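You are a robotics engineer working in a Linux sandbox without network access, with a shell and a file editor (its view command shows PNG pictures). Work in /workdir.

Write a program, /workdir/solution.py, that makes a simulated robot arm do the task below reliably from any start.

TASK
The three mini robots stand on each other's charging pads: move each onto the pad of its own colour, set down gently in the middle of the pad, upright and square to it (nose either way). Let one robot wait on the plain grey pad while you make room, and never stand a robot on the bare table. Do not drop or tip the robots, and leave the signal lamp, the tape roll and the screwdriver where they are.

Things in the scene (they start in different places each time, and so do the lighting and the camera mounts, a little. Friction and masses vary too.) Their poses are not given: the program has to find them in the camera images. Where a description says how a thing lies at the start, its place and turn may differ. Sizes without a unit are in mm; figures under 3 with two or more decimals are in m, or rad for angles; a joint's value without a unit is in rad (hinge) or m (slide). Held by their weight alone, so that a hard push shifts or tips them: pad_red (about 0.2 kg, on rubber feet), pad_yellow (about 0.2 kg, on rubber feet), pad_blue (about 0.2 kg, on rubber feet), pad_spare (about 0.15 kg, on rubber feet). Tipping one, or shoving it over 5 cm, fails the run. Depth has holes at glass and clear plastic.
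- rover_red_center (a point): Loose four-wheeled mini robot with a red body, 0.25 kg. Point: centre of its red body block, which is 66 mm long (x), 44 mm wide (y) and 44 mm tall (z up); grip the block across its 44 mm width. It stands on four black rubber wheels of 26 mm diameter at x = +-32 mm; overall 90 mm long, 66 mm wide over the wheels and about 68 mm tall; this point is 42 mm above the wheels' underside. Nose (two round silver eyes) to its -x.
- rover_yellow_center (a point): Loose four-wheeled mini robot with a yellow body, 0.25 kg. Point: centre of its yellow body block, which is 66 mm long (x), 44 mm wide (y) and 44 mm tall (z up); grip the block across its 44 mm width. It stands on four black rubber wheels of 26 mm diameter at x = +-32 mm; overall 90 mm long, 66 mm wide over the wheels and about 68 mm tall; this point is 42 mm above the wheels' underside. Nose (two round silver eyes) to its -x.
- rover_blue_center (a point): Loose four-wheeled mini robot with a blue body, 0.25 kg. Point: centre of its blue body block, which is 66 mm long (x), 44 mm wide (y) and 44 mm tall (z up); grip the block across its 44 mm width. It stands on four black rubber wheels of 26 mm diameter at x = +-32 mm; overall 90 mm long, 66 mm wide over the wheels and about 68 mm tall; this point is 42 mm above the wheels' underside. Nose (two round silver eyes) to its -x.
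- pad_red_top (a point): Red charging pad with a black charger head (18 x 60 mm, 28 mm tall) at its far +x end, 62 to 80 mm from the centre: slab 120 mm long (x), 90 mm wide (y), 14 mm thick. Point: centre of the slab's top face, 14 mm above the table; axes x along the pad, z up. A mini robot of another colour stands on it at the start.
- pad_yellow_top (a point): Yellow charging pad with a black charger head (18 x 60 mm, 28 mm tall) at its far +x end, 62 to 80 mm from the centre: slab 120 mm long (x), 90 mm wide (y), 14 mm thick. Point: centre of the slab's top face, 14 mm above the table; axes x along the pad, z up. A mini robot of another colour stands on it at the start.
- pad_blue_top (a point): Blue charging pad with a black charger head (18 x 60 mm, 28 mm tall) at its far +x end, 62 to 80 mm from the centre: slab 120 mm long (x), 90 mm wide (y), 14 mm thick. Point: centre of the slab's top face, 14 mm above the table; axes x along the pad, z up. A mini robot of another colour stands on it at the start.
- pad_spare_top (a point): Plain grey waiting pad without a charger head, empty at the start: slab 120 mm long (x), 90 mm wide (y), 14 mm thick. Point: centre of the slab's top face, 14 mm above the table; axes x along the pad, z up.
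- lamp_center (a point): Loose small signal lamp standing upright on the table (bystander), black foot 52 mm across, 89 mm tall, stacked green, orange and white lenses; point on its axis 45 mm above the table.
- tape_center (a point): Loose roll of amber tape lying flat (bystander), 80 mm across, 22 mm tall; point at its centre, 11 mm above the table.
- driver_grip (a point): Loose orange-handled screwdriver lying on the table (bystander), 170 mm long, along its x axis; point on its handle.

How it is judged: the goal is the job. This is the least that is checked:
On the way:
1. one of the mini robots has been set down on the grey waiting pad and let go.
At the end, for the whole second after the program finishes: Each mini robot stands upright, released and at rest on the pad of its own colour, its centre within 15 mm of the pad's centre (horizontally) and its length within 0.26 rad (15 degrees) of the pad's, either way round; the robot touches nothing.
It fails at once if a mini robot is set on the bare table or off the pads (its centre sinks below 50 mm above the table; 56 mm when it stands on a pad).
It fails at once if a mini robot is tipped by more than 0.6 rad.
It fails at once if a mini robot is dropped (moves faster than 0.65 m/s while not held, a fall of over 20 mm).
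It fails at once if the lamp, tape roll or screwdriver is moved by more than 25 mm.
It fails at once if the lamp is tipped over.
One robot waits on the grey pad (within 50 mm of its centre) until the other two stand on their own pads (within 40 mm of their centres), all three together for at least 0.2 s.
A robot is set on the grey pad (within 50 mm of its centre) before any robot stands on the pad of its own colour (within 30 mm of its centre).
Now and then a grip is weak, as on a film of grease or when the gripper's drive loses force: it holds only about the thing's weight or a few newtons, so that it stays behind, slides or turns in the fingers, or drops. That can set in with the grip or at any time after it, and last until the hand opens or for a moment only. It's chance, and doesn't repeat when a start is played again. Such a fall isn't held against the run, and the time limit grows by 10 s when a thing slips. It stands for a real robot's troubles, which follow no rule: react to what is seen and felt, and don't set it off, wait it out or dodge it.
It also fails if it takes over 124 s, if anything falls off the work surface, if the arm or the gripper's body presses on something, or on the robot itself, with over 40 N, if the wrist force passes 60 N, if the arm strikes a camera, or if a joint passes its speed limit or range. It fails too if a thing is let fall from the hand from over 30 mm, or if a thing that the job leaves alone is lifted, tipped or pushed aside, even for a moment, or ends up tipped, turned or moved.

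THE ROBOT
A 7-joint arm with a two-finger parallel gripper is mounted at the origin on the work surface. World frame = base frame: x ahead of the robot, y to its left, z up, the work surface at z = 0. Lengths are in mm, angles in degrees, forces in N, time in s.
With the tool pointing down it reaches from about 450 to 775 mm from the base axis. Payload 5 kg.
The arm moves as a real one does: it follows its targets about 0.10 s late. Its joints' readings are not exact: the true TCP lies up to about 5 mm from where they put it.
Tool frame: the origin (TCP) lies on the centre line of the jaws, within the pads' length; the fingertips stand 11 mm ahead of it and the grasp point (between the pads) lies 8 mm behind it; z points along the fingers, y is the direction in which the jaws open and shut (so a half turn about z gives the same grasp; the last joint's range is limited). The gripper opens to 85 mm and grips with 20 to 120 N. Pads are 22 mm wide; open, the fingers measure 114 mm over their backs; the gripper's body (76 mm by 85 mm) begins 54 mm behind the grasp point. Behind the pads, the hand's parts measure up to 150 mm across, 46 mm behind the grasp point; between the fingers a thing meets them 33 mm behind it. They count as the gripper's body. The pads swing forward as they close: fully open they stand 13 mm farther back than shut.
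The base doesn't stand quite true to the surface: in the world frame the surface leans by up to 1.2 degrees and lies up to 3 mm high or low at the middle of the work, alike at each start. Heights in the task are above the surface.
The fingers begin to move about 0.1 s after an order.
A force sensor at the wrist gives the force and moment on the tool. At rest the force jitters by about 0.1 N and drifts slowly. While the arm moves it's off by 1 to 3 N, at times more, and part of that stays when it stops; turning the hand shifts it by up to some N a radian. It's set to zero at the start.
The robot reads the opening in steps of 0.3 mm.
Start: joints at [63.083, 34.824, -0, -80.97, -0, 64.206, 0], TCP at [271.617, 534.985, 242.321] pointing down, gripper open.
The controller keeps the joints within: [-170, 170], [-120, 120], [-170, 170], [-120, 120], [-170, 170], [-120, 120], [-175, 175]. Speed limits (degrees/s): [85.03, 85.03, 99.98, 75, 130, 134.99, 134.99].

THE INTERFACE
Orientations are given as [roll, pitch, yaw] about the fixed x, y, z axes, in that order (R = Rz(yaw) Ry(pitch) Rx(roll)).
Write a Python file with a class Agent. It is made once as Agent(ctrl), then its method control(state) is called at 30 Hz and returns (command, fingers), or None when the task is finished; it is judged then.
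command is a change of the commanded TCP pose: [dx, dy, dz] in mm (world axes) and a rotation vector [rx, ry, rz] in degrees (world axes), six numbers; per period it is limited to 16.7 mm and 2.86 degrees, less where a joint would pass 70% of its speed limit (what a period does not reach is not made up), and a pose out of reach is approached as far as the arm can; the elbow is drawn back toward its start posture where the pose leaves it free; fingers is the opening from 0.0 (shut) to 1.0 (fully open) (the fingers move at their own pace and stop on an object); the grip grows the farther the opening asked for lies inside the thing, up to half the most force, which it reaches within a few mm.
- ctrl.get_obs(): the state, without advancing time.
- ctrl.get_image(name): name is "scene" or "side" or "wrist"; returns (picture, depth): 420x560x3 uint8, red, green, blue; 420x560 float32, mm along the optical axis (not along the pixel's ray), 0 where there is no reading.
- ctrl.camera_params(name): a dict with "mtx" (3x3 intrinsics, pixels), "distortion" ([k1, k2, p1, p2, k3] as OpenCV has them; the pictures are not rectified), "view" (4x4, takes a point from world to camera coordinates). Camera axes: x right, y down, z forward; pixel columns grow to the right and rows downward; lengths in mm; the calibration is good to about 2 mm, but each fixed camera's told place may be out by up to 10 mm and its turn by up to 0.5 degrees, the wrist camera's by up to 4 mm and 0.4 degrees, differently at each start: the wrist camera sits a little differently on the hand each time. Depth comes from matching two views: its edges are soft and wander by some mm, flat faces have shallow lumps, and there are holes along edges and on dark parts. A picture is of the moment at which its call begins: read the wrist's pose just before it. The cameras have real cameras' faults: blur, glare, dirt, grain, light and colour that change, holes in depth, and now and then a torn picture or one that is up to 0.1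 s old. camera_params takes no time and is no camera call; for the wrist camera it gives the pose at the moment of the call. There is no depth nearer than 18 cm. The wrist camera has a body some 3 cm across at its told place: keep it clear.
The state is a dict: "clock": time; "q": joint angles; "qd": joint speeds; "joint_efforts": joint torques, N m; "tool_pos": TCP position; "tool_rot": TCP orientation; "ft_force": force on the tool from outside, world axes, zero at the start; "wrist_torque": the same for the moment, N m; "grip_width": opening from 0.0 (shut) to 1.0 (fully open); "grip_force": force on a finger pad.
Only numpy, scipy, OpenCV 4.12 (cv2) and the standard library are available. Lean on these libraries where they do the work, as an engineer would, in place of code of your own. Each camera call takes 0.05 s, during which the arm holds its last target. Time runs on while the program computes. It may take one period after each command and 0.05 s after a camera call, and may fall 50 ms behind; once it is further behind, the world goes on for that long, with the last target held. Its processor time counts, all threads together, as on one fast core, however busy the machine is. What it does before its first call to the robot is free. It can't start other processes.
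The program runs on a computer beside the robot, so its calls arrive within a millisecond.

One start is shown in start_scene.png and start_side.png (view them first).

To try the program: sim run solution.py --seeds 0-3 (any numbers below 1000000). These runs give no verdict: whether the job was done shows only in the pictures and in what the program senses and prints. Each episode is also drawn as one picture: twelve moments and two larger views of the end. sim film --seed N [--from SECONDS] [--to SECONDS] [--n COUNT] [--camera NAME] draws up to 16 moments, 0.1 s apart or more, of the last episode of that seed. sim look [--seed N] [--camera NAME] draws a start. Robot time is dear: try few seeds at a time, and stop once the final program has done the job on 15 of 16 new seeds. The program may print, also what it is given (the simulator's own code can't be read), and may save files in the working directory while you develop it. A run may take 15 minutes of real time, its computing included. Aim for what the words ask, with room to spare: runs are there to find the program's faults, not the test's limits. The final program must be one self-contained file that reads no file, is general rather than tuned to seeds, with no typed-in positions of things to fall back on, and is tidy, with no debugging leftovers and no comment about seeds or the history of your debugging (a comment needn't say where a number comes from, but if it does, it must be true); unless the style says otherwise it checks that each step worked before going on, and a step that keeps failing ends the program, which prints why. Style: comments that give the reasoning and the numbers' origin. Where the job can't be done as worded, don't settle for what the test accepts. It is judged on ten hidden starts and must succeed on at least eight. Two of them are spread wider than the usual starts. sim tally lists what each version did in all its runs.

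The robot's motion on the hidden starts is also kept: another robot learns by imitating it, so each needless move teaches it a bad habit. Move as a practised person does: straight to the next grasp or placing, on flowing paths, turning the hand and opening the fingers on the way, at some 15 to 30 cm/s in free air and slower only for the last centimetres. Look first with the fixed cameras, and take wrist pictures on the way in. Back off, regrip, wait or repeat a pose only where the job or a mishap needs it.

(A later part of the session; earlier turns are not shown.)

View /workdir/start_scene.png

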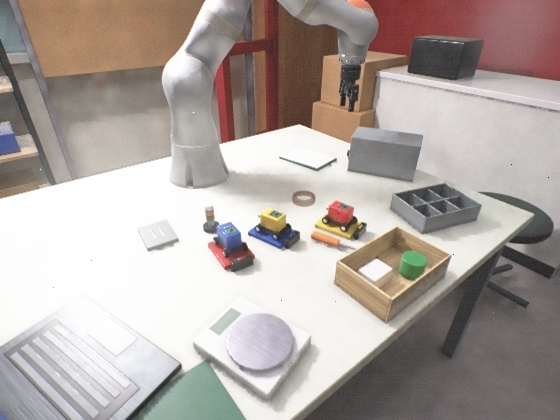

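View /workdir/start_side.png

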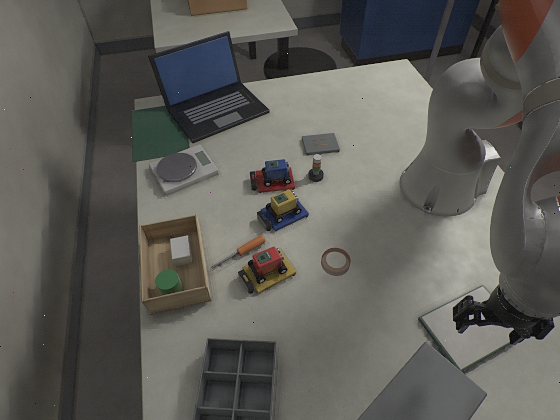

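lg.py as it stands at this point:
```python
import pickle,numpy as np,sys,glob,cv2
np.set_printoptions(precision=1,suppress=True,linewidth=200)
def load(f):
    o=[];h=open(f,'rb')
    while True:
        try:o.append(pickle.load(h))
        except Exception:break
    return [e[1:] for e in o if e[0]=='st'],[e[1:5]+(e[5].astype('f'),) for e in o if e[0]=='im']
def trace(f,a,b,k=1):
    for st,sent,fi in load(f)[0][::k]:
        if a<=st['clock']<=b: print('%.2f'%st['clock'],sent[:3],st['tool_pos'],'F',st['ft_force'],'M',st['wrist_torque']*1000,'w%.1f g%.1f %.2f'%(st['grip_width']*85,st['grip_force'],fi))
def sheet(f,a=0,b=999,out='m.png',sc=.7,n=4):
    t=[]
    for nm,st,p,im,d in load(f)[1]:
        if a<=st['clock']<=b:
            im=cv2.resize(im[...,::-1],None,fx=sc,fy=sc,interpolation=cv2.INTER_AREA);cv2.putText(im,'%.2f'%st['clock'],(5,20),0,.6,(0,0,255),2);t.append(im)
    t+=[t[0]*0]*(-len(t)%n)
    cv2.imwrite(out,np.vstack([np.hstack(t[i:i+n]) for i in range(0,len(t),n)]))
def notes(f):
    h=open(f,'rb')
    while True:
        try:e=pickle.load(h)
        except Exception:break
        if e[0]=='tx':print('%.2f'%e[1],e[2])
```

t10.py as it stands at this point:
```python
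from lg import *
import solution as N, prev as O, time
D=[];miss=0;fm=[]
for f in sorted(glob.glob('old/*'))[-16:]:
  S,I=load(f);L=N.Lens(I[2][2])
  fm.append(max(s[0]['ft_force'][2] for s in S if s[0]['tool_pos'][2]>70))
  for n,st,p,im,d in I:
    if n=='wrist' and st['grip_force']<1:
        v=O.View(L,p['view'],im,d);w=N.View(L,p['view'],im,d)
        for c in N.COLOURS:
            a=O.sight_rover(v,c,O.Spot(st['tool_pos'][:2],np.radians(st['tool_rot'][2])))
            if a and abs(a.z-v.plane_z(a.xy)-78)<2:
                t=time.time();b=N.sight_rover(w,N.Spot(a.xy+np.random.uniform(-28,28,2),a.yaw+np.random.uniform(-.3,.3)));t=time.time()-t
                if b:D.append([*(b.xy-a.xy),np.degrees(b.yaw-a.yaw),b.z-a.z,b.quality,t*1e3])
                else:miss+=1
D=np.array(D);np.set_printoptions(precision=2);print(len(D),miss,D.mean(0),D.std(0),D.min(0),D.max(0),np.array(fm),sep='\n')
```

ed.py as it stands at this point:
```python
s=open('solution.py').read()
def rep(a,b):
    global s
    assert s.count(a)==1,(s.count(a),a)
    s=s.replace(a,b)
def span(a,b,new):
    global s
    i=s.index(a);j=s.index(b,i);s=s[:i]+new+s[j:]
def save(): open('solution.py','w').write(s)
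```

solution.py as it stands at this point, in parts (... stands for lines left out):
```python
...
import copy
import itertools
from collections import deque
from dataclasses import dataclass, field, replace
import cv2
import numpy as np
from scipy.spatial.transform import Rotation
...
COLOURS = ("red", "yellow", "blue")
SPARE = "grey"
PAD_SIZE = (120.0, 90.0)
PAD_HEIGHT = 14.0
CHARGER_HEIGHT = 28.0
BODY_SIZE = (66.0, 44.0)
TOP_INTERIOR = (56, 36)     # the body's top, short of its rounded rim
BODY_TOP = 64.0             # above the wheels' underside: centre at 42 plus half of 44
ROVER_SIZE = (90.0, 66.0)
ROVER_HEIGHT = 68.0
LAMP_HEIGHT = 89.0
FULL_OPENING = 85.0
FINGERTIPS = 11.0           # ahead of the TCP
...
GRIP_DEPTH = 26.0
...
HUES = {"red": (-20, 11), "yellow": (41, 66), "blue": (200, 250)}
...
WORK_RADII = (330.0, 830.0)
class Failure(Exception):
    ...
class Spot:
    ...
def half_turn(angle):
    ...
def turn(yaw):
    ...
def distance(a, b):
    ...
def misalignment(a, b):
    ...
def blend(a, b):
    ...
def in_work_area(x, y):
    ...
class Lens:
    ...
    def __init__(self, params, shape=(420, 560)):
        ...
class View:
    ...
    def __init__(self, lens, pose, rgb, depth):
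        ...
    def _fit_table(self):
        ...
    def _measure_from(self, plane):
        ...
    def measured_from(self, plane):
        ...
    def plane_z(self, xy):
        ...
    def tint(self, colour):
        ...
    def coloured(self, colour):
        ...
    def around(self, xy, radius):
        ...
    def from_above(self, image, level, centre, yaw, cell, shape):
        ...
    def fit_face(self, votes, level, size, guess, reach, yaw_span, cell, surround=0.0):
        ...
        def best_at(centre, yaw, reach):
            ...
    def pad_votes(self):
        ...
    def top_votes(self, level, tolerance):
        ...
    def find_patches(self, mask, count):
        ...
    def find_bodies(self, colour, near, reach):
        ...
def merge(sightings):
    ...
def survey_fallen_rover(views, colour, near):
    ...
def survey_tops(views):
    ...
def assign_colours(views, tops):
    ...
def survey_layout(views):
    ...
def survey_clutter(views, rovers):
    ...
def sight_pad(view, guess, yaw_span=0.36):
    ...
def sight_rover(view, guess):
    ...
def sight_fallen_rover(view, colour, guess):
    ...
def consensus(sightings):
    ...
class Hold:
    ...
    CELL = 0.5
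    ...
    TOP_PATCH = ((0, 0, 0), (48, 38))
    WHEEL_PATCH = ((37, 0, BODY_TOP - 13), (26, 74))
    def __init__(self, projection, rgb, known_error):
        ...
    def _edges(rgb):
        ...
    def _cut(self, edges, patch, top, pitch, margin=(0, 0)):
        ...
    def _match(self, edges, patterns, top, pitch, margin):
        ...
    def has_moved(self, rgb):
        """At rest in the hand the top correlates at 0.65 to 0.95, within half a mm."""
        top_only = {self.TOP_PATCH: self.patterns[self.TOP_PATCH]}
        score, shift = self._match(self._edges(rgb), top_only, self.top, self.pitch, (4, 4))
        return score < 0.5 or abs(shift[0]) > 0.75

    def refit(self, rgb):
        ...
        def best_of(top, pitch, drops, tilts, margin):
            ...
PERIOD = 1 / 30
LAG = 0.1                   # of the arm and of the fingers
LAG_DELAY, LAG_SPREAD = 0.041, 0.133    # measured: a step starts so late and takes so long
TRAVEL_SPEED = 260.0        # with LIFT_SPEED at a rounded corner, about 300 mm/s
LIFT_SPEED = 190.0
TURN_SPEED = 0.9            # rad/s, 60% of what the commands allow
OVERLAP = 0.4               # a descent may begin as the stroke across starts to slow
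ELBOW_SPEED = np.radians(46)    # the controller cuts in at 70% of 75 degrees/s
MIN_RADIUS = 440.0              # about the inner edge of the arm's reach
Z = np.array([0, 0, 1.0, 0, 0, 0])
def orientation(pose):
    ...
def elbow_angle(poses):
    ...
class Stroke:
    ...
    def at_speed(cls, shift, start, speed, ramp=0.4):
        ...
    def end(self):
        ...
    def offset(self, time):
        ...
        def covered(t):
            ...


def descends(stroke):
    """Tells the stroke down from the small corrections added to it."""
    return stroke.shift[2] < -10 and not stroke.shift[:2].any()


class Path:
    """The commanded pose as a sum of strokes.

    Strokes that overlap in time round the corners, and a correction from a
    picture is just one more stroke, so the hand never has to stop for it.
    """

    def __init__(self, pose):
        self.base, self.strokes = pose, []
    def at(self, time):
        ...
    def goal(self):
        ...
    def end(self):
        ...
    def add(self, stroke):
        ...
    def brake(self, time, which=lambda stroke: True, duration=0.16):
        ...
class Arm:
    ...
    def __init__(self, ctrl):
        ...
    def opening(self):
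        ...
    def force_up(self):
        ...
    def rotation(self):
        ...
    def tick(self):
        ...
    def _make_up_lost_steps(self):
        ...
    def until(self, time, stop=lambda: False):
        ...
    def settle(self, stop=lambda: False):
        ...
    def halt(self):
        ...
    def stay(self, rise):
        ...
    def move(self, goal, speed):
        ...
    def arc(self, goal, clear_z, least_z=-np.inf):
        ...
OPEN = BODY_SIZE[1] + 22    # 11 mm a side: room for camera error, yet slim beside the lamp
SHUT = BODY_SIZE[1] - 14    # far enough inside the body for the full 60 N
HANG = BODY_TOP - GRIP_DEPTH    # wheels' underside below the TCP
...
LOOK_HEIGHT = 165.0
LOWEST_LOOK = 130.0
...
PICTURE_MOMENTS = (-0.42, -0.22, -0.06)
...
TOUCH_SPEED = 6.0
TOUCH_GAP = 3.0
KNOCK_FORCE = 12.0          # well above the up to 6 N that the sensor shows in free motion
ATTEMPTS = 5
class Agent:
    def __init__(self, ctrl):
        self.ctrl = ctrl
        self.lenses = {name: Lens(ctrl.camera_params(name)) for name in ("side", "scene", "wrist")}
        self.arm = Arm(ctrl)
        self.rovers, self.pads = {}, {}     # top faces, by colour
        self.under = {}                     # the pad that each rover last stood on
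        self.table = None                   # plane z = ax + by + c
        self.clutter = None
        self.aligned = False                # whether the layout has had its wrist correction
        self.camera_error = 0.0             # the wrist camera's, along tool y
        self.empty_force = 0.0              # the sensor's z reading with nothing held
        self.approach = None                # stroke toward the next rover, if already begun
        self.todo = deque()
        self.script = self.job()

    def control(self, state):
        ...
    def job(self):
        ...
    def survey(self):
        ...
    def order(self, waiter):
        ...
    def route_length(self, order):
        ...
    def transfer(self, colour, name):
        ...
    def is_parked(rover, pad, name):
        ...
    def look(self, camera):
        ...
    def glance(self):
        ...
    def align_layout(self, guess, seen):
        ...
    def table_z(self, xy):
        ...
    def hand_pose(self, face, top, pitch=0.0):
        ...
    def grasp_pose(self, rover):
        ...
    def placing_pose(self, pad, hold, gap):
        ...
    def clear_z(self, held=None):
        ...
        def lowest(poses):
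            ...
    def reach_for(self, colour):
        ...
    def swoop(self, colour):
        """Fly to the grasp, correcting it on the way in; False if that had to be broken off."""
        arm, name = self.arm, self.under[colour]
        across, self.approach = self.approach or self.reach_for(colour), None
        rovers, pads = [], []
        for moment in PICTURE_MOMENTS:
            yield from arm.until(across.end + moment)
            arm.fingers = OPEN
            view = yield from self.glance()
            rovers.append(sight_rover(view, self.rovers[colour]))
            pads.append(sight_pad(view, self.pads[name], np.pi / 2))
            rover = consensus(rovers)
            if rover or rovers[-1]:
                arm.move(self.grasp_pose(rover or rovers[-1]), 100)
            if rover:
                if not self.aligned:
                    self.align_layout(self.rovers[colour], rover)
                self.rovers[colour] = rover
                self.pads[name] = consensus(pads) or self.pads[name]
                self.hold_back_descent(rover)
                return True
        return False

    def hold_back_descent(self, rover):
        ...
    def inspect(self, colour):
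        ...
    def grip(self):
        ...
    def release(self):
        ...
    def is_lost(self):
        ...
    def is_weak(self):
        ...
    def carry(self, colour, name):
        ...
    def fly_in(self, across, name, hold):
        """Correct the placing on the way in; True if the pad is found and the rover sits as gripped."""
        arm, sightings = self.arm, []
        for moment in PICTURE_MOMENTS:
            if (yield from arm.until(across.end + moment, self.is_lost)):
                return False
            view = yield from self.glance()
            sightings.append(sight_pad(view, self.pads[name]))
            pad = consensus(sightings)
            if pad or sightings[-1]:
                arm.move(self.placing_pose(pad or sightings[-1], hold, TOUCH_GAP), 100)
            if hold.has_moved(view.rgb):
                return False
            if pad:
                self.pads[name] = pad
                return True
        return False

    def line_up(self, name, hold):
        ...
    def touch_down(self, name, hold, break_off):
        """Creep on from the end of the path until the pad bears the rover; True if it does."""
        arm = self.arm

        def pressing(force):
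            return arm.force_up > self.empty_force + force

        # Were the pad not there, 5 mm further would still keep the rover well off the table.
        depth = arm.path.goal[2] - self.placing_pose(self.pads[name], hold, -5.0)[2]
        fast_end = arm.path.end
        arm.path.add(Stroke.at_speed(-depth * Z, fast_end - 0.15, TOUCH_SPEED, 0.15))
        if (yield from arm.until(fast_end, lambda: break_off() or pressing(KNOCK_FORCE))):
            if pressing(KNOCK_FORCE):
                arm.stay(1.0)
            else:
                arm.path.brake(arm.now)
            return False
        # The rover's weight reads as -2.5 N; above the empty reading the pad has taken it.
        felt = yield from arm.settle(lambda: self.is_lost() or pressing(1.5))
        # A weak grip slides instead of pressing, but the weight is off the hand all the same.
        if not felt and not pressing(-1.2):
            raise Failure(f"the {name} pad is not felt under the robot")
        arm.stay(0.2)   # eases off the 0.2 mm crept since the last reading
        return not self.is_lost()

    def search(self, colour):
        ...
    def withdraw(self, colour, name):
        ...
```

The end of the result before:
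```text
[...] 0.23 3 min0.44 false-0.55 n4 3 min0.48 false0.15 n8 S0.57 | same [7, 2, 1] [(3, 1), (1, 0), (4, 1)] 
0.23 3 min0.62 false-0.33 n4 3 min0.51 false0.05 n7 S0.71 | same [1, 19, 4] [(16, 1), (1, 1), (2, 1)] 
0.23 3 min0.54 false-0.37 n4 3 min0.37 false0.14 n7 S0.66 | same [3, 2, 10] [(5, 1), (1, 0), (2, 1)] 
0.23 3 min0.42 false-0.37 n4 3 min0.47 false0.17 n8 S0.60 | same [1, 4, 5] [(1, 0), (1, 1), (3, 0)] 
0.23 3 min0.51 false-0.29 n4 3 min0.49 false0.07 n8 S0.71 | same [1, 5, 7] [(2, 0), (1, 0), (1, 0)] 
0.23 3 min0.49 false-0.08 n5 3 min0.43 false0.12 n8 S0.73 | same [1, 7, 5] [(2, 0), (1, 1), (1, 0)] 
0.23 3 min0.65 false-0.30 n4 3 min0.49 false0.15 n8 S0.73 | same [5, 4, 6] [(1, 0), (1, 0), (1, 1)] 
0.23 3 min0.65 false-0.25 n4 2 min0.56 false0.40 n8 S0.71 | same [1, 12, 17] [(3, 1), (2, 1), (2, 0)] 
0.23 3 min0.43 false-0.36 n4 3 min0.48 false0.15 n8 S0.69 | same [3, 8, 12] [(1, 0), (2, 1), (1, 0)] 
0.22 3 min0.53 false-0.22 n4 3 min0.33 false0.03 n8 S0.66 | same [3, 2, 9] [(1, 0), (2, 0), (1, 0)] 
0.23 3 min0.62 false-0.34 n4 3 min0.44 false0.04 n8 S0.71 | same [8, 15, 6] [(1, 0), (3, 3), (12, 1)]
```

```bash
cd /workdir; cat > t10.py <<'E'
from lg import *
import solution as N, prev as O, time
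D=[]
for f in sorted(glob.glob('old/*'))[-12:]:
  S,I=load(f);L=N.Lens(I[2][2])
  for n,st,p,im,d in I:
    if n=='wrist' and st['grip_force']<1:
        v=O.View(L,p['view'],im,d);w=N.View(L,p['view'],im,d)
        for c in N.COLOURS:
            a=O.sight_rover(v,c,O.Spot(st['tool_pos'][:2],np.radians(st['tool_rot'][2])))
            if a and abs(a.z-v.plane_z(a.xy)-78)<2:
                g=N.Spot(a.xy+np.random.uniform(-22,22,2),np.random.uniform(-2,2));pa=O.sight_pad(v,a)
                t=time.time();b=N.sight_rover(w,g);pb=N.sight_pad(w,g,np.pi/2);t=time.time()-t
                D.append([N.distance(a,b),np.degrees(N.misalignment(a,b)),N.distance(pa,pb),np.degrees(N.misalignment(pa,pb)),t*1e3])
D=np.array(D);print(len(D),D.mean(0),np.sort(D,0)[-4:],sep='\n')
E
python3 t10.py; mv logs/* old/; cat solution.py wrap.py > dev.py; sim run dev.py --seeds 203,205,207 | grep -v -e drawn -e parked
```

```text
146
[ 0.5  0.3  0.6  0.2 14. ]
[[ 1.   1.1  1.2  0.5 14.5]
 [ 1.1  1.1  1.2  0.6 14.6]
 [ 1.2  1.3  1.2  0.6 14.9]
 [ 1.2  6.8  1.2  0.7 15.7]]
seed 203: ran (26.3 s, 0.35 s of it while the program computed)
  peaks (forces smoothed over 0.04 s; joint_speed as a share of its limit): {'wrist_N': 14.71, 'joint_speed': 0.59}
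  printed:
    LOG /workdir/logs/1799225566564702304.pkl
       5.17 touch True dz 0.5 F 7.7 empty -0.2 camerr -0.2
    blue robot on grey pad: 0.2 mm and 0.0 degrees off
       10.57 touch True dz 0.7 F 9.7 empty -0.3 camerr 0.2
    red robot on red pad: 1.0 mm and 0.3 degrees off
       17.10 touch True dz 0.4 F 6.3 empty -0.1 camerr -0.2
    yellow robot on yellow pad: 2.4 mm and 0.2 degrees off
       22.10 touch True dz 0.4 F 2.4 empty -0.1 camerr 0.0
    blue robot on blue pad: 1.2 mm and 0.9 degrees off
    Done: each robot was seen standing on its own pad.
seed 205: ran (26.12 s, 0.22 s of it while the program computed)
  peaks (forces smoothed over 0.04 s; joint_speed as a share of its limit): {'wrist_N': 11.44, 'joint_speed': 0.52}
  printed:
    LOG /workdir/logs/1799225566589098480.pkl
       5.67 touch True dz 0.5 F 3.9 empty 0.0 camerr -2.8
    red robot on grey pad: 3.4 mm and 1.5 degrees off
       11.90 touch True dz 1.2 F 6.0 empty 0.0 camerr -2.5
    yellow robot on yellow pad: 1.4 mm and 0.3 degrees off
       17.47 touch True dz 0.2 F 2.8 empty -0.1 camerr -3.0
    blue robot on blue pad: 2.4 mm and 1.7 degrees off
       22.20 touch True dz 0.7 F 5.7 empty -0.3 camerr -2.5
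    red robot on red pad: 1.2 mm and 0.2 degrees off
    Done: each robot was seen standing on its own pad.
seed 207: ran (27.47 s, 0.22 s of it while the program computed)
  peaks (forces smoothed over 0.04 s; joint_speed as a share of its limit): {'wrist_N': 11.48, 'joint_speed': 0.6}
  printed:
    LOG /workdir/logs/1799225566538694395.pkl
       5.50 touch True dz 1.0 F 5.3 empty 0.4 camerr -3.2
    red robot on grey pad: 2.0 mm and 0.2 degrees off
       10.77 touch True dz 0.3 F 5.2 empty -0.1 camerr -3.0
    yellow robot on yellow pad: 1.0 mm and 0.8 degrees off
       16.50 touch True dz 0.6 F 8.1 empty 0.2 camerr -2.8
    blue robot on blue pad: 1.7 mm and 3.1 degrees off
       23.50 touch True dz 0.2 F 6.6 empty -0.4 camerr -3.0
    red robot on red pad: 2.5 mm and 1.2 degrees off
    Done: each robot was seen standing on its own pad.
3 run
```

```bash
cd /workdir; python3 -c "
from lg import *
f='logs/1799225566564702304.pkl';notes(f);sheet(f,7,12,'m2.png',.7,4)
import re,io,contextlib
v=[]
for f in sorted(glob.glob('old/*'))[-20:]+glob.glob('logs/*'):
    b=io.StringIO()
    with contextlib.redirect_stdout(b):notes(f)
    v+=[(float(m[2]),float(m[0]),float(m[1])) for m in re.findall(r'hold \[ *(\S+) +(\S+) +\S+ *\] (\S+)',b.getvalue())]
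print(len(v),sorted(v)[:14],[x for x in v if abs(x[1])>.6])
"
```

View /workdir/m2.png

```text
1.76 rover=[412.3 182.4 y-9.9 z74.9 q0.75] pad=[416.2 175.3 y-9.3 z11.0 q0.27]
2.01 rover=[411.9 180.4 y-8.2 z74.9 q0.75] pad=[416.0 174.2 y-8.4 z11.0 q0.33]
4.51 pad=[577.8 -20.8 y16.4 z10.8 q0.74] hold [ 0.   0.5 -0. ] 0.88
4.76 pad=[576.6 -21.1 y15.6 z10.6 q0.37] hold [ 0.   0.5 -0. ] 0.90
6.61 rover=[578.2 -20.7 y16.2 z74.6 q0.73] pad=[578.3 -20.7 y16.3 z10.7 q0.30]
7.09 rover=[625.2 161.8 y-5.3 z77.3 q0.77] pad=[624.8 162.6 y-2.7 z13.3 q0.30]
7.34 rover=[626.4 163.7 y-6.4 z77.3 q0.75] pad=[624.8 162.6 y-2.1 z13.2 q0.29]
9.54 pad=None hold [ 0.  0. -0.] 0.96
9.79 pad=None hold [ 0.  0. -0.] 0.95
10.01 pad=[413.6 174.0 y-9.7 z9.9 q0.21] hold [ 0.  0. -0.] 0.95
10.39 pad=[413.6 173.9 y-9.7 z9.8 q0.20]
10.47 pad=[413.6 173.9 y-9.7 z9.8 q0.21]
12.58 rover=[414.4 172.8 y-9.8 z74.3 q0.76] pad=[414.8 173.7 y-9.4 z10.3 q0.30]
13.70 rover=[436.0 -188.2 y-14.0 z71.5 q0.76] pad=[435.6 -190.4 y-12.9 z7.5 q0.26]
13.95 rover=[435.6 -190.2 y-14.3 z71.1 q0.72] pad=[433.0 -191.1 y-13.2 z7.2 q0.29]
17.12 pad=[624.7 161.4 y-1.9 z13.3 q0.69] hold [ 0.  0. -0.] 0.83
17.37 pad=[624.7 161.4 y-0.7 z13.1 q0.40] hold [ 0.  0. -0.] 0.90
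19.42 rover=[623.7 160.4 y-1.6 z76.8 q0.72] pad=[624.7 162.6 y-1.9 z13.0 q0.30]
19.87 rover=[577.7 -19.8 y17.4 z75.0 q0.54] pad=[579.5 -20.4 y15.7 z10.7 q0.29]
20.12 rover=[578.0 -20.8 y15.1 z74.6 q0.74] pad=[578.4 -20.7 y15.7 z10.7 q0.31]
22.32 pad=[434.3 -190.7 y-12.7 z7.1 q0.47] hold [ 0.5  0.  -0. ] 0.75
22.57 pad=[432.8 -191.6 y-13.6 z7.2 q0.34] hold [ 0.5  0.  -0. ] 0.73
24.72 rover=[432.6 -191.0 y-13.5 z70.9 q0.73] pad=[432.1 -192.1 y-12.6 z7.0 q0.29]
181 [(0.1, 1.5, 0.5), (0.12, 1.5, 3.0), (0.13, 3.5, -1.0), (0.14, -3.0, -4.0), (0.14, -2.5, 1.0), (0.15, 3.5, -3.5), (0.2, 3.0, -1.5), (0.28, -1.5, 2.0), (0.55, -0.5, -0.5), (0.59, 0.0, 0.5), (0.59, 1.0, 0.5), (0.6, 0.0, -0.5), (0.61, 0.5, 0.5), (0.62, 0.0, -0.5)] [(0.1, 1.5, 0.5), (0.12, 1.5, 3.0), (0.14, -2.5, 1.0), (0.69, 1.0, 0.0), (0.59, 1.0, 0.5), (0.2, 3.0, -1.5), (0.15, 3.5, -3.5), (0.14, -3.0, -4.0), (0.28, -1.5, 2.0), (0.13, 3.5, -1.0)]
```

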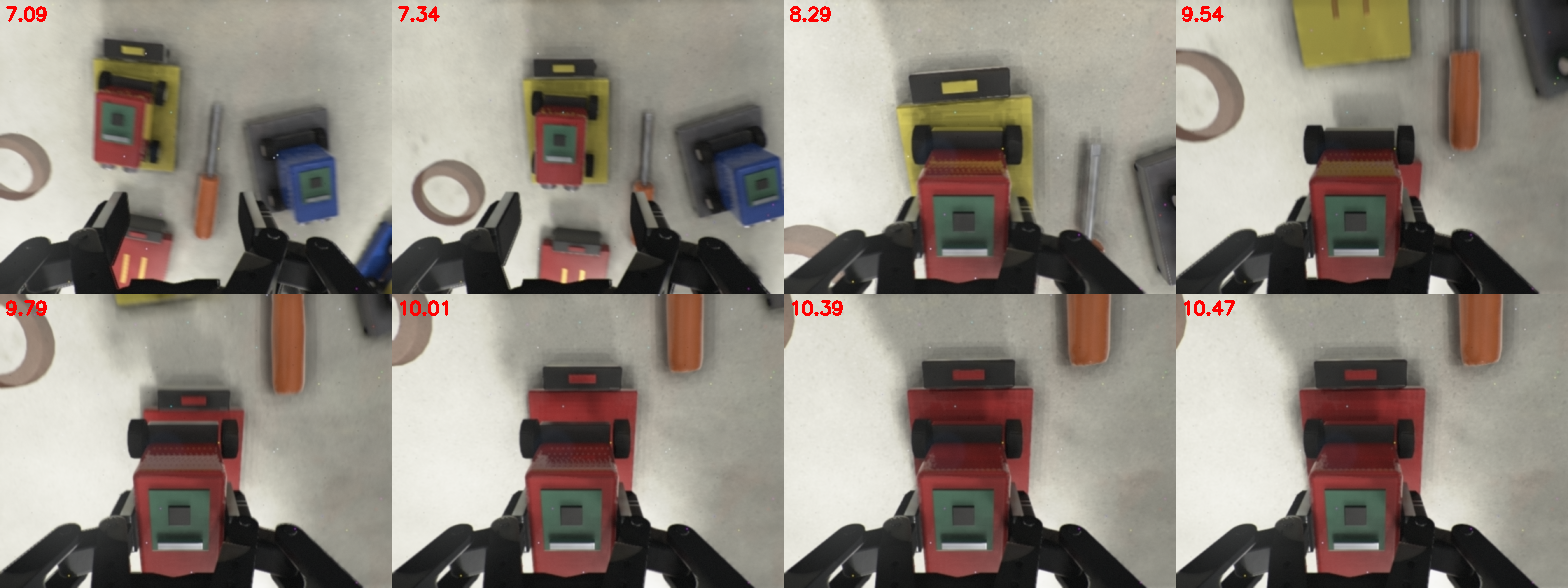

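```bash
cd /workdir; python3 - <<'E'
from ed import *
span("        arm, sightings = self.arm, []\n        for moment in PICTURE_MOMENTS:","            if (yield from arm.until(across.end + moment, self.is_lost))",'''        # A pad measured when its last rover was lifted needs only one picture to confirm it.
        arm, sightings = self.arm, [self.pads[name]] if name in self.measured else []
        # Flying toward the base, the load hides the pad until late: allow one more picture.
        for moment in (*PICTURE_MOMENTS, 0.03):
''')
rep('''                self.pads[name] = consensus(pads) or self.pads[name]
                self.hold_back''','''                if consensus(pads):
                    self.pads[name] = consensus(pads)
                    self.measured.add(name)
                self.hold_back''')
rep("        self.table = None  ","        self.measured = set()               # the pads known from the wrist camera\n        self.table = None  ")
rep('''                arm.stay(1.0)
            else:
                arm.path.brake(arm.now)
''','''                arm.stay(1.0)
''')
rep('''        """Creep on from the end of the path until the pad bears the rover; True if it does."""''','''        """Creep on from the end of the path until the pad bears the rover; True if it does.

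        A knock or `break_off` before the creep ends it early, for the caller to look into.
        """''')
span('    """Tells the stroke down',"\n\nclass Path",'''    """Tells a stroke straight down from the one across and from corrections."""
    return stroke.shift[2] < 0 and not stroke.shift[:2].any()
''')
rep("At rest in the hand the top correlates at 0.65 to 0.95, within half a mm.","Measured: a top that has not moved correlates at 0.55 and more, within 0.5 mm.")
save()
E
python3 -m pyflakes solution.py 2>/dev/null; awk 'length>120' solution.py; cat solution.py wrap.py inj.py > dev_drop.py; sim run dev_drop.py --seeds 203 | grep -v -e drawn -e parked;  sim run solution.py --seeds 300-307 | grep -v -e drawn -e printed
```

```text
seed 203: ran (22.57 s, 0.34 s of it while the program computed)
  peaks (forces smoothed over 0.04 s; joint_speed as a share of its limit): {'wrist_N': 11.35, 'joint_speed': 0.7}
  printed:
    LOG /workdir/logs/1799225628901230642.pkl
    blue robot to grey pad: the grip went weak on lifting
       inspect blue
       7.28 INJECTED DROP [442.2 145.8 104. ]
    blue robot to grey pad: it slipped out of the fingers
       inspect blue
       11.70 touch True dz 2.4 F 2.3 empty 0.3 camerr -0.2
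    blue robot on grey pad: 2.3 mm and 0.5 degrees off
       16.46 INJECTED DROP [529.5 168.8 106.8]
    red robot to red pad: it slipped out of the fingers
       inspect red
    Stopped: the top of the red robot is not to be seen; it may lie on its side or back
1 run
seed 300: ran (33.8 s, 0.45 s of it while the program computed)
  peaks (forces smoothed over 0.04 s; joint_speed as a share of its limit): {'wrist_N': 13.19, 'joint_speed': 0.36}
    yellow robot on grey pad: 1.2 mm and 0.0 degrees off
    blue robot to blue pad: the grip went weak on lifting
    blue robot to blue pad: the grip went weak on lifting
    blue robot on blue pad: 1.0 mm and 1.5 degrees off
    red robot on red pad: 2.5 mm and 0.2 degrees off
    yellow robot on yellow pad: 1.4 mm and 1.1 degrees off
    Done: each robot was seen standing on its own pad.
seed 301: ran (25.34 s, 0.23 s of it while the program computed)
  peaks (forces smoothed over 0.04 s; joint_speed as a share of its limit): {'wrist_N': 7.18, 'joint_speed': 0.6}
    yellow robot on grey pad: 1.2 mm and 0.0 degrees off
    blue robot on blue pad: 1.4 mm and 0.2 degrees off
    red robot on red pad: 0.0 mm and 0.0 degrees off
    yellow robot on yellow pad: 1.6 mm and 0.3 degrees off
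    Done: each robot was seen standing on its own pad.
seed 302: ran (26.21 s, 0.23 s of it while the program computed)
  peaks (forces smoothed over 0.04 s; joint_speed as a share of its limit): {'wrist_N': 11.99, 'joint_speed': 0.59}
    yellow robot on grey pad: 1.4 mm and 1.4 degrees off
    blue robot on blue pad: 1.7 mm and 0.0 degrees off
    red robot on red pad: 1.6 mm and 1.7 degrees off
    yellow robot on yellow pad: 0.0 mm and 0.6 degrees off
    Done: each robot was seen standing on its own pad.
seed 303: ran (29.08 s, 0.23 s of it while the program computed)
  peaks (forces smoothed over 0.04 s; joint_speed as a share of its limit): {'wrist_N': 12.87, 'joint_speed': 0.41}
    red robot on grey pad: 1.4 mm and 0.0 degrees off
    yellow robot on yellow pad: 1.0 mm and 0.9 degrees off
    blue robot on blue pad: 1.0 mm and 0.5 degrees off
    red robot on red pad: 2.2 mm and 0.2 degrees off
    Done: each robot was seen standing on its own pad.
seed 304: ran (26.04 s, 0.19 s of it while the program computed)
  peaks (forces smoothed over 0.04 s; joint_speed as a share of its limit): {'wrist_N': 11.58, 'joint_speed': 0.41}
    yellow robot on grey pad: 3.2 mm and 0.3 degrees off
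    blue robot on blue pad: 1.2 mm and 0.0 degrees off
    red robot on red pad: 1.2 mm and 1.4 degrees off
    yellow robot on yellow pad: 2.5 mm and 0.5 degrees off
    Done: each robot was seen standing on its own pad.
seed 305: ran (26.17 s, 0.21 s of it while the program computed)
  peaks (forces smoothed over 0.04 s; joint_speed as a share of its limit): {'wrist_N': 10.97, 'joint_speed': 0.61}
    red robot on grey pad: 1.6 mm and 1.4 degrees off
    yellow robot on yellow pad: 2.0 mm and 0.5 degrees off
    blue robot on blue pad: 1.2 mm and 0.3 degrees off
    red robot on red pad: 1.2 mm and 1.5 degrees off
    Done: each robot was seen standing on its own pad.
seed 306: ran (25.94 s, 0.23 s of it while the program computed)
  peaks (forces smoothed over 0.04 s; joint_speed as a share of its limit): {'wrist_N': 10.61, 'joint_speed': 0.42}
    yellow robot on grey pad: 1.2 mm and 0.3 degrees off
    blue robot on blue pad: 2.0 mm and 0.8 degrees off
    red robot on red pad: 1.0 mm and 0.5 degrees off
    yellow robot on yellow pad: 1.0 mm and 0.0 degrees off
    Done: each robot was seen standing on its own pad.
seed 307: ran (30.67 s, 0.35 s of it while the program computed)
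  peaks (forces smoothed over 0.04 s; joint_speed as a share of its limit): {'wrist_N': 10.06, 'joint_speed': 0.36}
    blue robot to grey pad: the grip went weak on lifting
    blue robot on grey pad: 1.2 mm and 1.2 degrees off
    red robot on red pad: 2.0 mm and 0.2 degrees off
    yellow robot on yellow pad: 1.2 mm and 0.9 degrees off
    blue robot on blue pad: 0.8 mm and 0.5 degrees off
    Done: each robot was seen standing on its own pad.
8 run
```

```bash
cd /workdir; python3 -c "
from lg import *
sheet('logs/1799225628901230642.pkl',16.4,21,'m2.png',.7,4)"; sim run solution.py --seeds 308-315 | grep -v -e drawn -e printed
```

View /workdir/m2.png

```text
seed 308: ran (27.29 s, 0.24 s of it while the program computed)
  peaks (forces smoothed over 0.04 s; joint_speed as a share of its limit): {'wrist_N': 11.79, 'joint_speed': 0.59}
    red robot on grey pad: 2.0 mm and 0.3 degrees off
    yellow robot on yellow pad: 1.6 mm and 0.2 degrees off
    blue robot on blue pad: 0.8 mm and 0.2 degrees off
    red robot on red pad: 1.2 mm and 0.2 degrees off
    Done: each robot was seen standing on its own pad.
seed 309: ran (27.2 s, 0.23 s of it while the program computed)
  peaks (forces smoothed over 0.04 s; joint_speed as a share of its limit): {'wrist_N': 10.97, 'joint_speed': 0.6}
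    red robot on grey pad: 2.3 mm and 0.2 degrees off
    yellow robot on yellow pad: 2.3 mm and 0.6 degrees off
    blue robot on blue pad: 0.2 mm and 0.9 degrees off
    red robot on red pad: 1.0 mm and 0.2 degrees off
    Done: each robot was seen standing on its own pad.
seed 310: ran (26.86 s, 0.23 s of it while the program computed)
  peaks (forces smoothed over 0.04 s; joint_speed as a share of its limit): {'wrist_N': 13.23, 'joint_speed': 0.45}
    red robot on grey pad: 2.2 mm and 1.4 degrees off
    yellow robot on yellow pad: 1.0 mm and 1.7 degrees off
    blue robot on blue pad: 1.0 mm and 0.9 degrees off
    red robot on red pad: 1.6 mm and 0.8 degrees off
    Done: each robot was seen standing on its own pad.
seed 311: ran (27.99 s, 0.34 s of it while the program computed)
  peaks (forces smoothed over 0.04 s; joint_speed as a share of its limit): {'wrist_N': 10.34, 'joint_speed': 0.47}
    red robot on grey pad: 1.0 mm and 1.2 degrees off
    yellow robot on yellow pad: 1.2 mm and 0.6 degrees off
    blue robot on blue pad: 1.2 mm and 0.6 degrees off
    red robot on red pad: 1.0 mm and 1.7 degrees off
    Done: each robot was seen standing on its own pad.
seed 312: ran (29.59 s, 0.21 s of it while the program computed)
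  peaks (forces smoothed over 0.04 s; joint_speed as a share of its limit): {'wrist_N': 10.82, 'joint_speed': 0.5}
    blue robot on grey pad: 1.6 mm and 0.3 degrees off
    red robot on red pad: 0.2 mm and 0.5 degrees off
    yellow robot on yellow pad: 1.6 mm and 1.4 degrees off
    blue robot on blue pad: 1.2 mm and 0.0 degrees off
    Done: each robot was seen standing on its own pad.
seed 313: ran (27.87 s, 0.25 s of it while the program computed)
  peaks (forces smoothed over 0.04 s; joint_speed as a share of its limit): {'wrist_N': 10.31, 'joint_speed': 0.41}
    blue robot on grey pad: 2.4 mm and 1.1 degrees off
    red robot on red pad: 2.0 mm and 1.5 degrees off
    yellow robot on yellow pad: 1.6 mm and 2.5 degrees off
    blue robot on blue pad: 2.5 mm and 0.2 degrees off
    Done: each robot was seen standing on its own pad.
seed 314: ran (26.94 s, 0.26 s of it while the program computed)
  peaks (forces smoothed over 0.04 s; joint_speed as a share of its limit): {'wrist_N': 14.46, 'joint_speed': 0.58}
    red robot on grey pad: 2.4 mm and 1.1 degrees off
    yellow robot on yellow pad: 2.5 mm and 0.5 degrees off
    blue robot on blue pad: 0.2 mm and 1.5 degrees off
    red robot on red pad: 1.2 mm and 1.7 degrees off
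    Done: each robot was seen standing on its own pad.
seed 315: ran (25.77 s, 0.22 s of it while the program computed)
  peaks (forces smoothed over 0.04 s; joint_speed as a share of its limit): {'wrist_N': 11.37, 'joint_speed': 0.6}
    blue robot on grey pad: 1.6 mm and 0.6 degrees off
    red robot on red pad: 1.4 mm and 0.0 degrees off
    yellow robot on yellow pad: 0.0 mm and 0.9 degrees off
    blue robot on blue pad: 1.2 mm and 0.0 degrees off
    Done: each robot was seen standing on its own pad.
8 run
```

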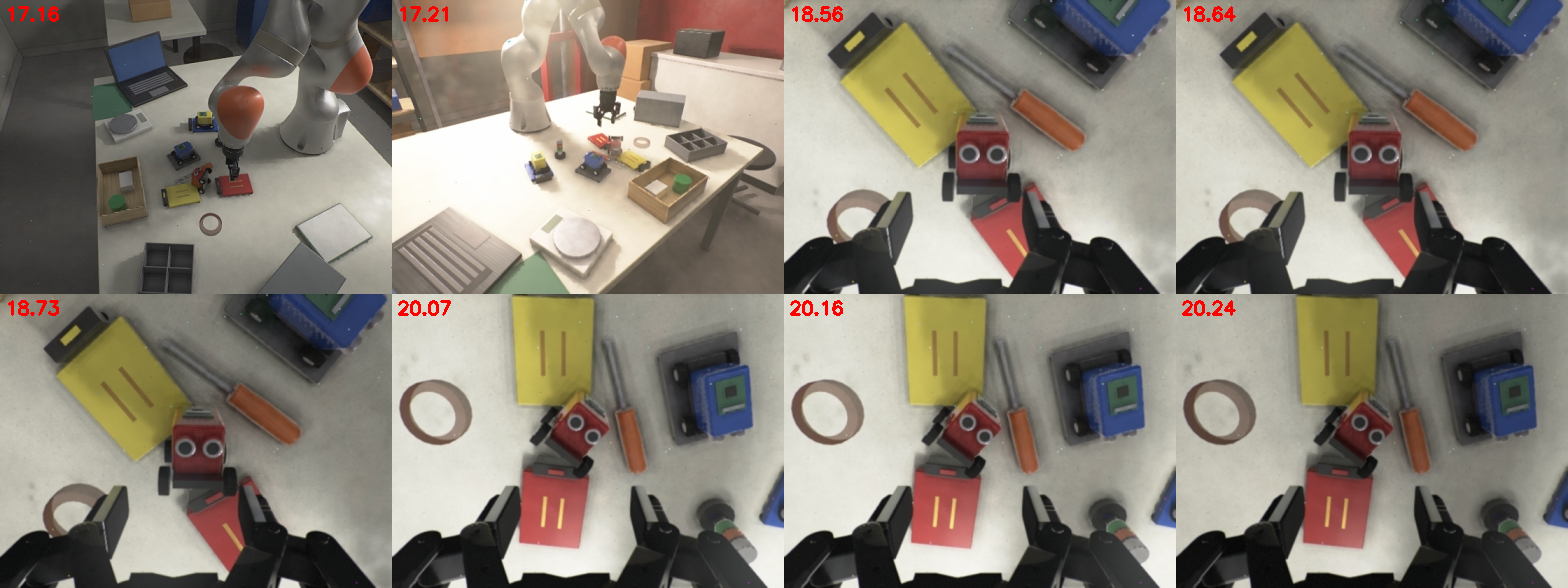

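```bash
cd /workdir; python3 - <<'E'
import cv2,glob,numpy as np
t=[]
for n in range(300,316):
    im=cv2.imread(sorted(glob.glob(f'pics/film_*_{n}.png'))[-1]);t.append(np.hstack([cv2.resize(im[80:180,60:230],(300,240)),cv2.resize(im[735:1075,730:1030],(210,240))]))
cv2.imwrite('m.png',np.vstack([np.hstack(t[i:i+4]) for i in range(0,16,4)]))
import ast,re
s=open('solution.py').read();names=set(re.findall(r'^(?:    )?def (\w+)|^([A-Z_]+) =',s,re.M))
print([a or b for a,b in names if len(re.findall(r'\b'+(a or b)+r'\b',s))<2])
E
grep -niE 'seed|debug|open\(|TODO ' solution.py | grep -v self.todo; sed -n '20,48p' solution.py; sim tally | tail -30; mkdir -p dev; mv *.py *.pkl a.png b.png c.png m_*.png m2.png data old logs surv dev/ 2>/dev/null; mv dev/solution.py .; ls
```

View /workdir/m.png

```text
['control']
cv2.setNumThreads(1)        # all threads' time counts, so more of them gain nothing

# Sizes from the task description.
COLOURS = ("red", "yellow", "blue")
SPARE = "grey"
PAD_SIZE = (120.0, 90.0)
PAD_HEIGHT = 14.0
CHARGER_HEIGHT = 28.0
BODY_SIZE = (66.0, 44.0)
TOP_INTERIOR = (56, 36)     # the body's top, short of its rounded rim
BODY_TOP = 64.0             # above the wheels' underside: centre at 42 plus half of 44
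ROVER_SIZE = (90.0, 66.0)
ROVER_HEIGHT = 68.0
LAMP_HEIGHT = 89.0
FULL_OPENING = 85.0
FINGERTIPS = 11.0           # ahead of the TCP

# The TCP goes this far below the body's top. The pads then lie wholly on the
# body, the fingertips stay above the wheels, and the palm is 11 mm clear.
GRIP_DEPTH = 26.0

# Hue ranges in degrees, measured in white-balanced pictures. They leave out
# the screwdriver's orange (about 18) and most of the wooden tray (25 to 44).
HUES = {"red": (-20, 11), "yellow": (41, 66), "blue": (200, 250)}
# The stated reach of 450 to 775 mm, widened for camera error and a thing's size.
WORK_RADII = (330.0, 830.0)


class Failure(Exception):
versions 1-1: 13 runs
version 2, surv.py: 2 runs, on seeds 0-1; peak wrist force 2 N, highest fall 0 mm, largest shift of a thing to be left alone 0 mm
version 3, dev.py: 2 runs, on seeds 0-1; peak wrist force 46 N, highest fall 0 mm, largest shift of a thing to be left alone 0 mm
version 4, dev.py: 4 runs, on seeds 2-5; peak wrist force 16 N, highest fall 8 mm, largest shift of a thing to be left alone 0 mm
version 5, dev.py: 6 runs, on seeds 12-17; peak wrist force 12 N, highest fall 0 mm, largest shift of a thing to be left alone 0 mm
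version 6, dev_drop.py: 4 runs, on seeds 20-23; peak wrist force 59 N, highest fall 84 mm, largest shift of a thing to be left alone 161 mm
version 7, dev.py: 8 runs, on seeds 100-107; peak wrist force 13 N, highest fall 0 mm, largest shift of a thing to be left alone 0 mm
version 8, dev_stale.py: 1 runs, on seeds 24; peak wrist force 9 N, highest fall 0 mm, largest shift of a thing to be left alone 0 mm
version 9, dev_drop.py: 2 runs, on seeds 25-26; peak wrist force 11 N, highest fall 86 mm, largest shift of a thing to be left alone 0 mm
version 10, solution.py: 8 runs, on seeds 200-207; peak wrist force 33 N, highest fall 0 mm, largest shift of a thing to be left alone 0 mm
version 11, dev.py: 3 runs, on seeds 203,205,207; peak wrist force 15 N, highest fall 0 mm, largest shift of a thing to be left alone 0 mm
version 12, dev_drop.py: 1 runs, on seeds 203; peak wrist force 11 N, highest fall 29 mm, largest shift of a thing to be left alone 28 mm
version 13, solution.py as it stands: 16 runs, on seeds 300-315; peak wrist force 14 N, highest fall 0 mm, largest shift of a thing to be left alone 0 mm
dev
m.png
pics
solution.py
start_scene.png
start_side.png
```

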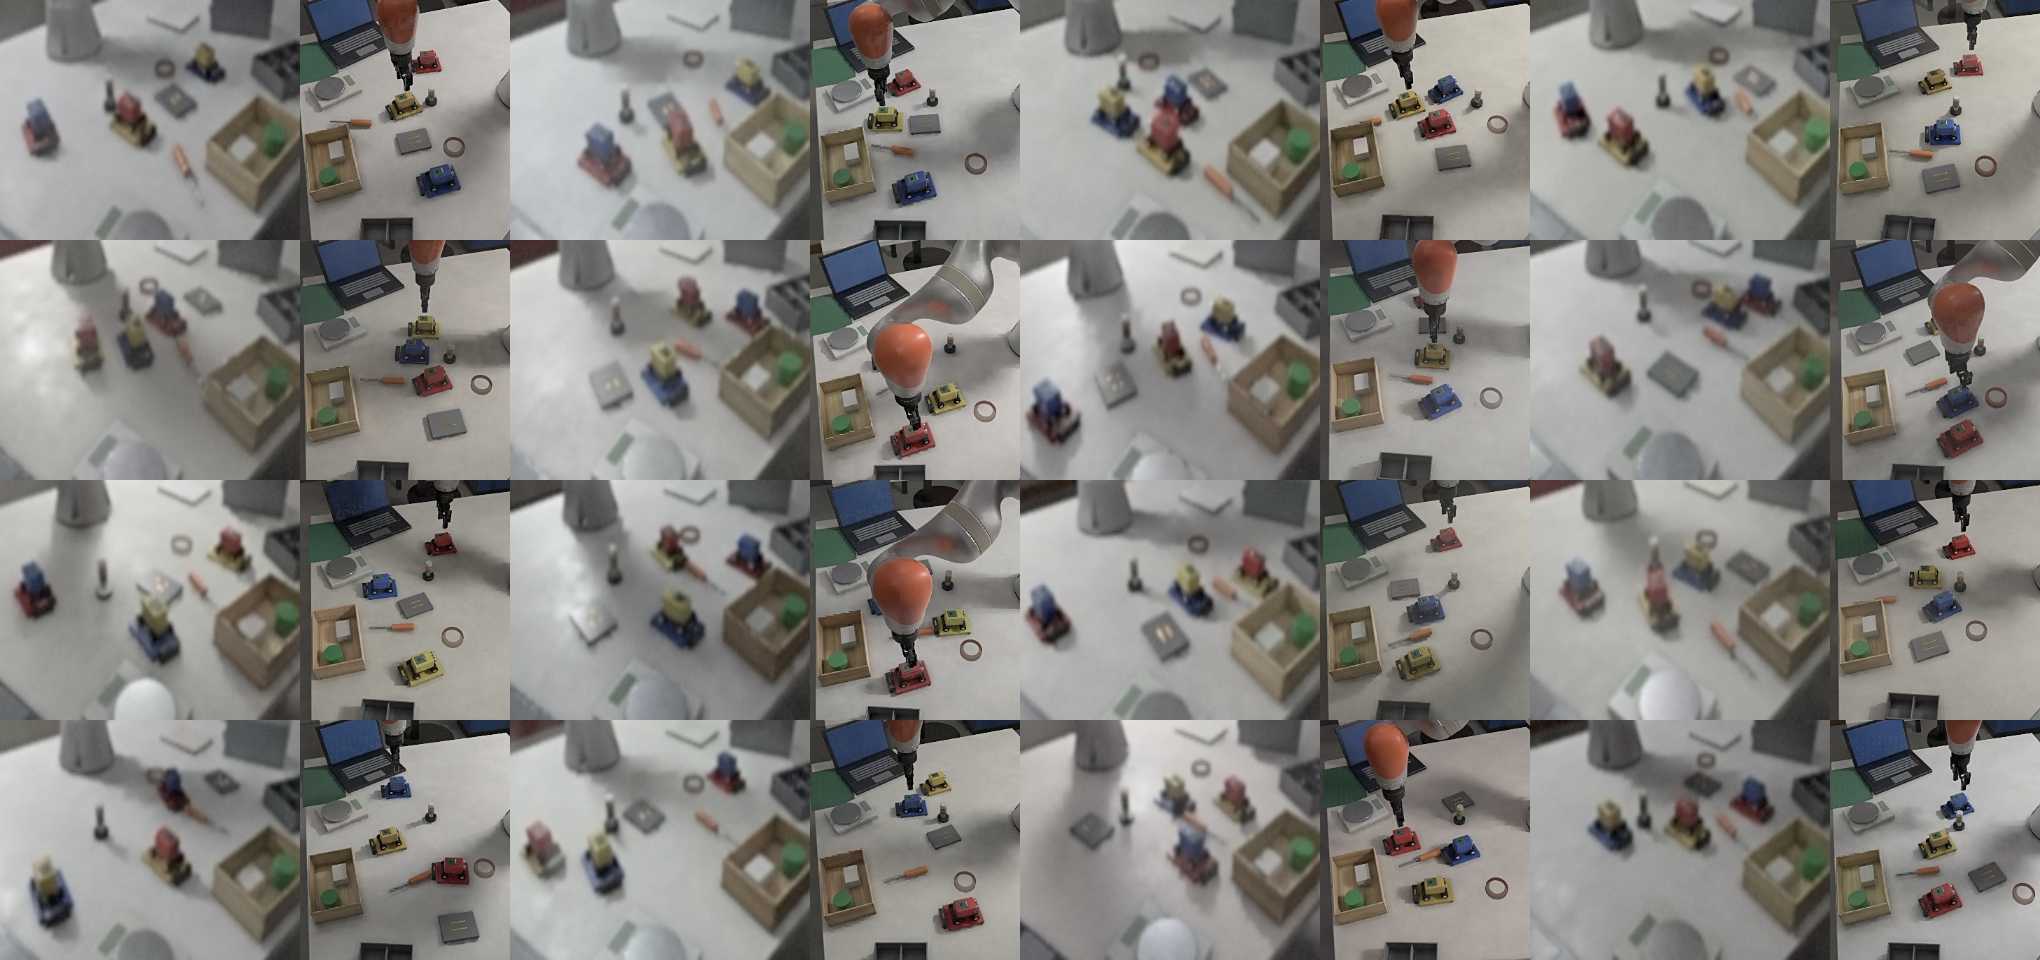

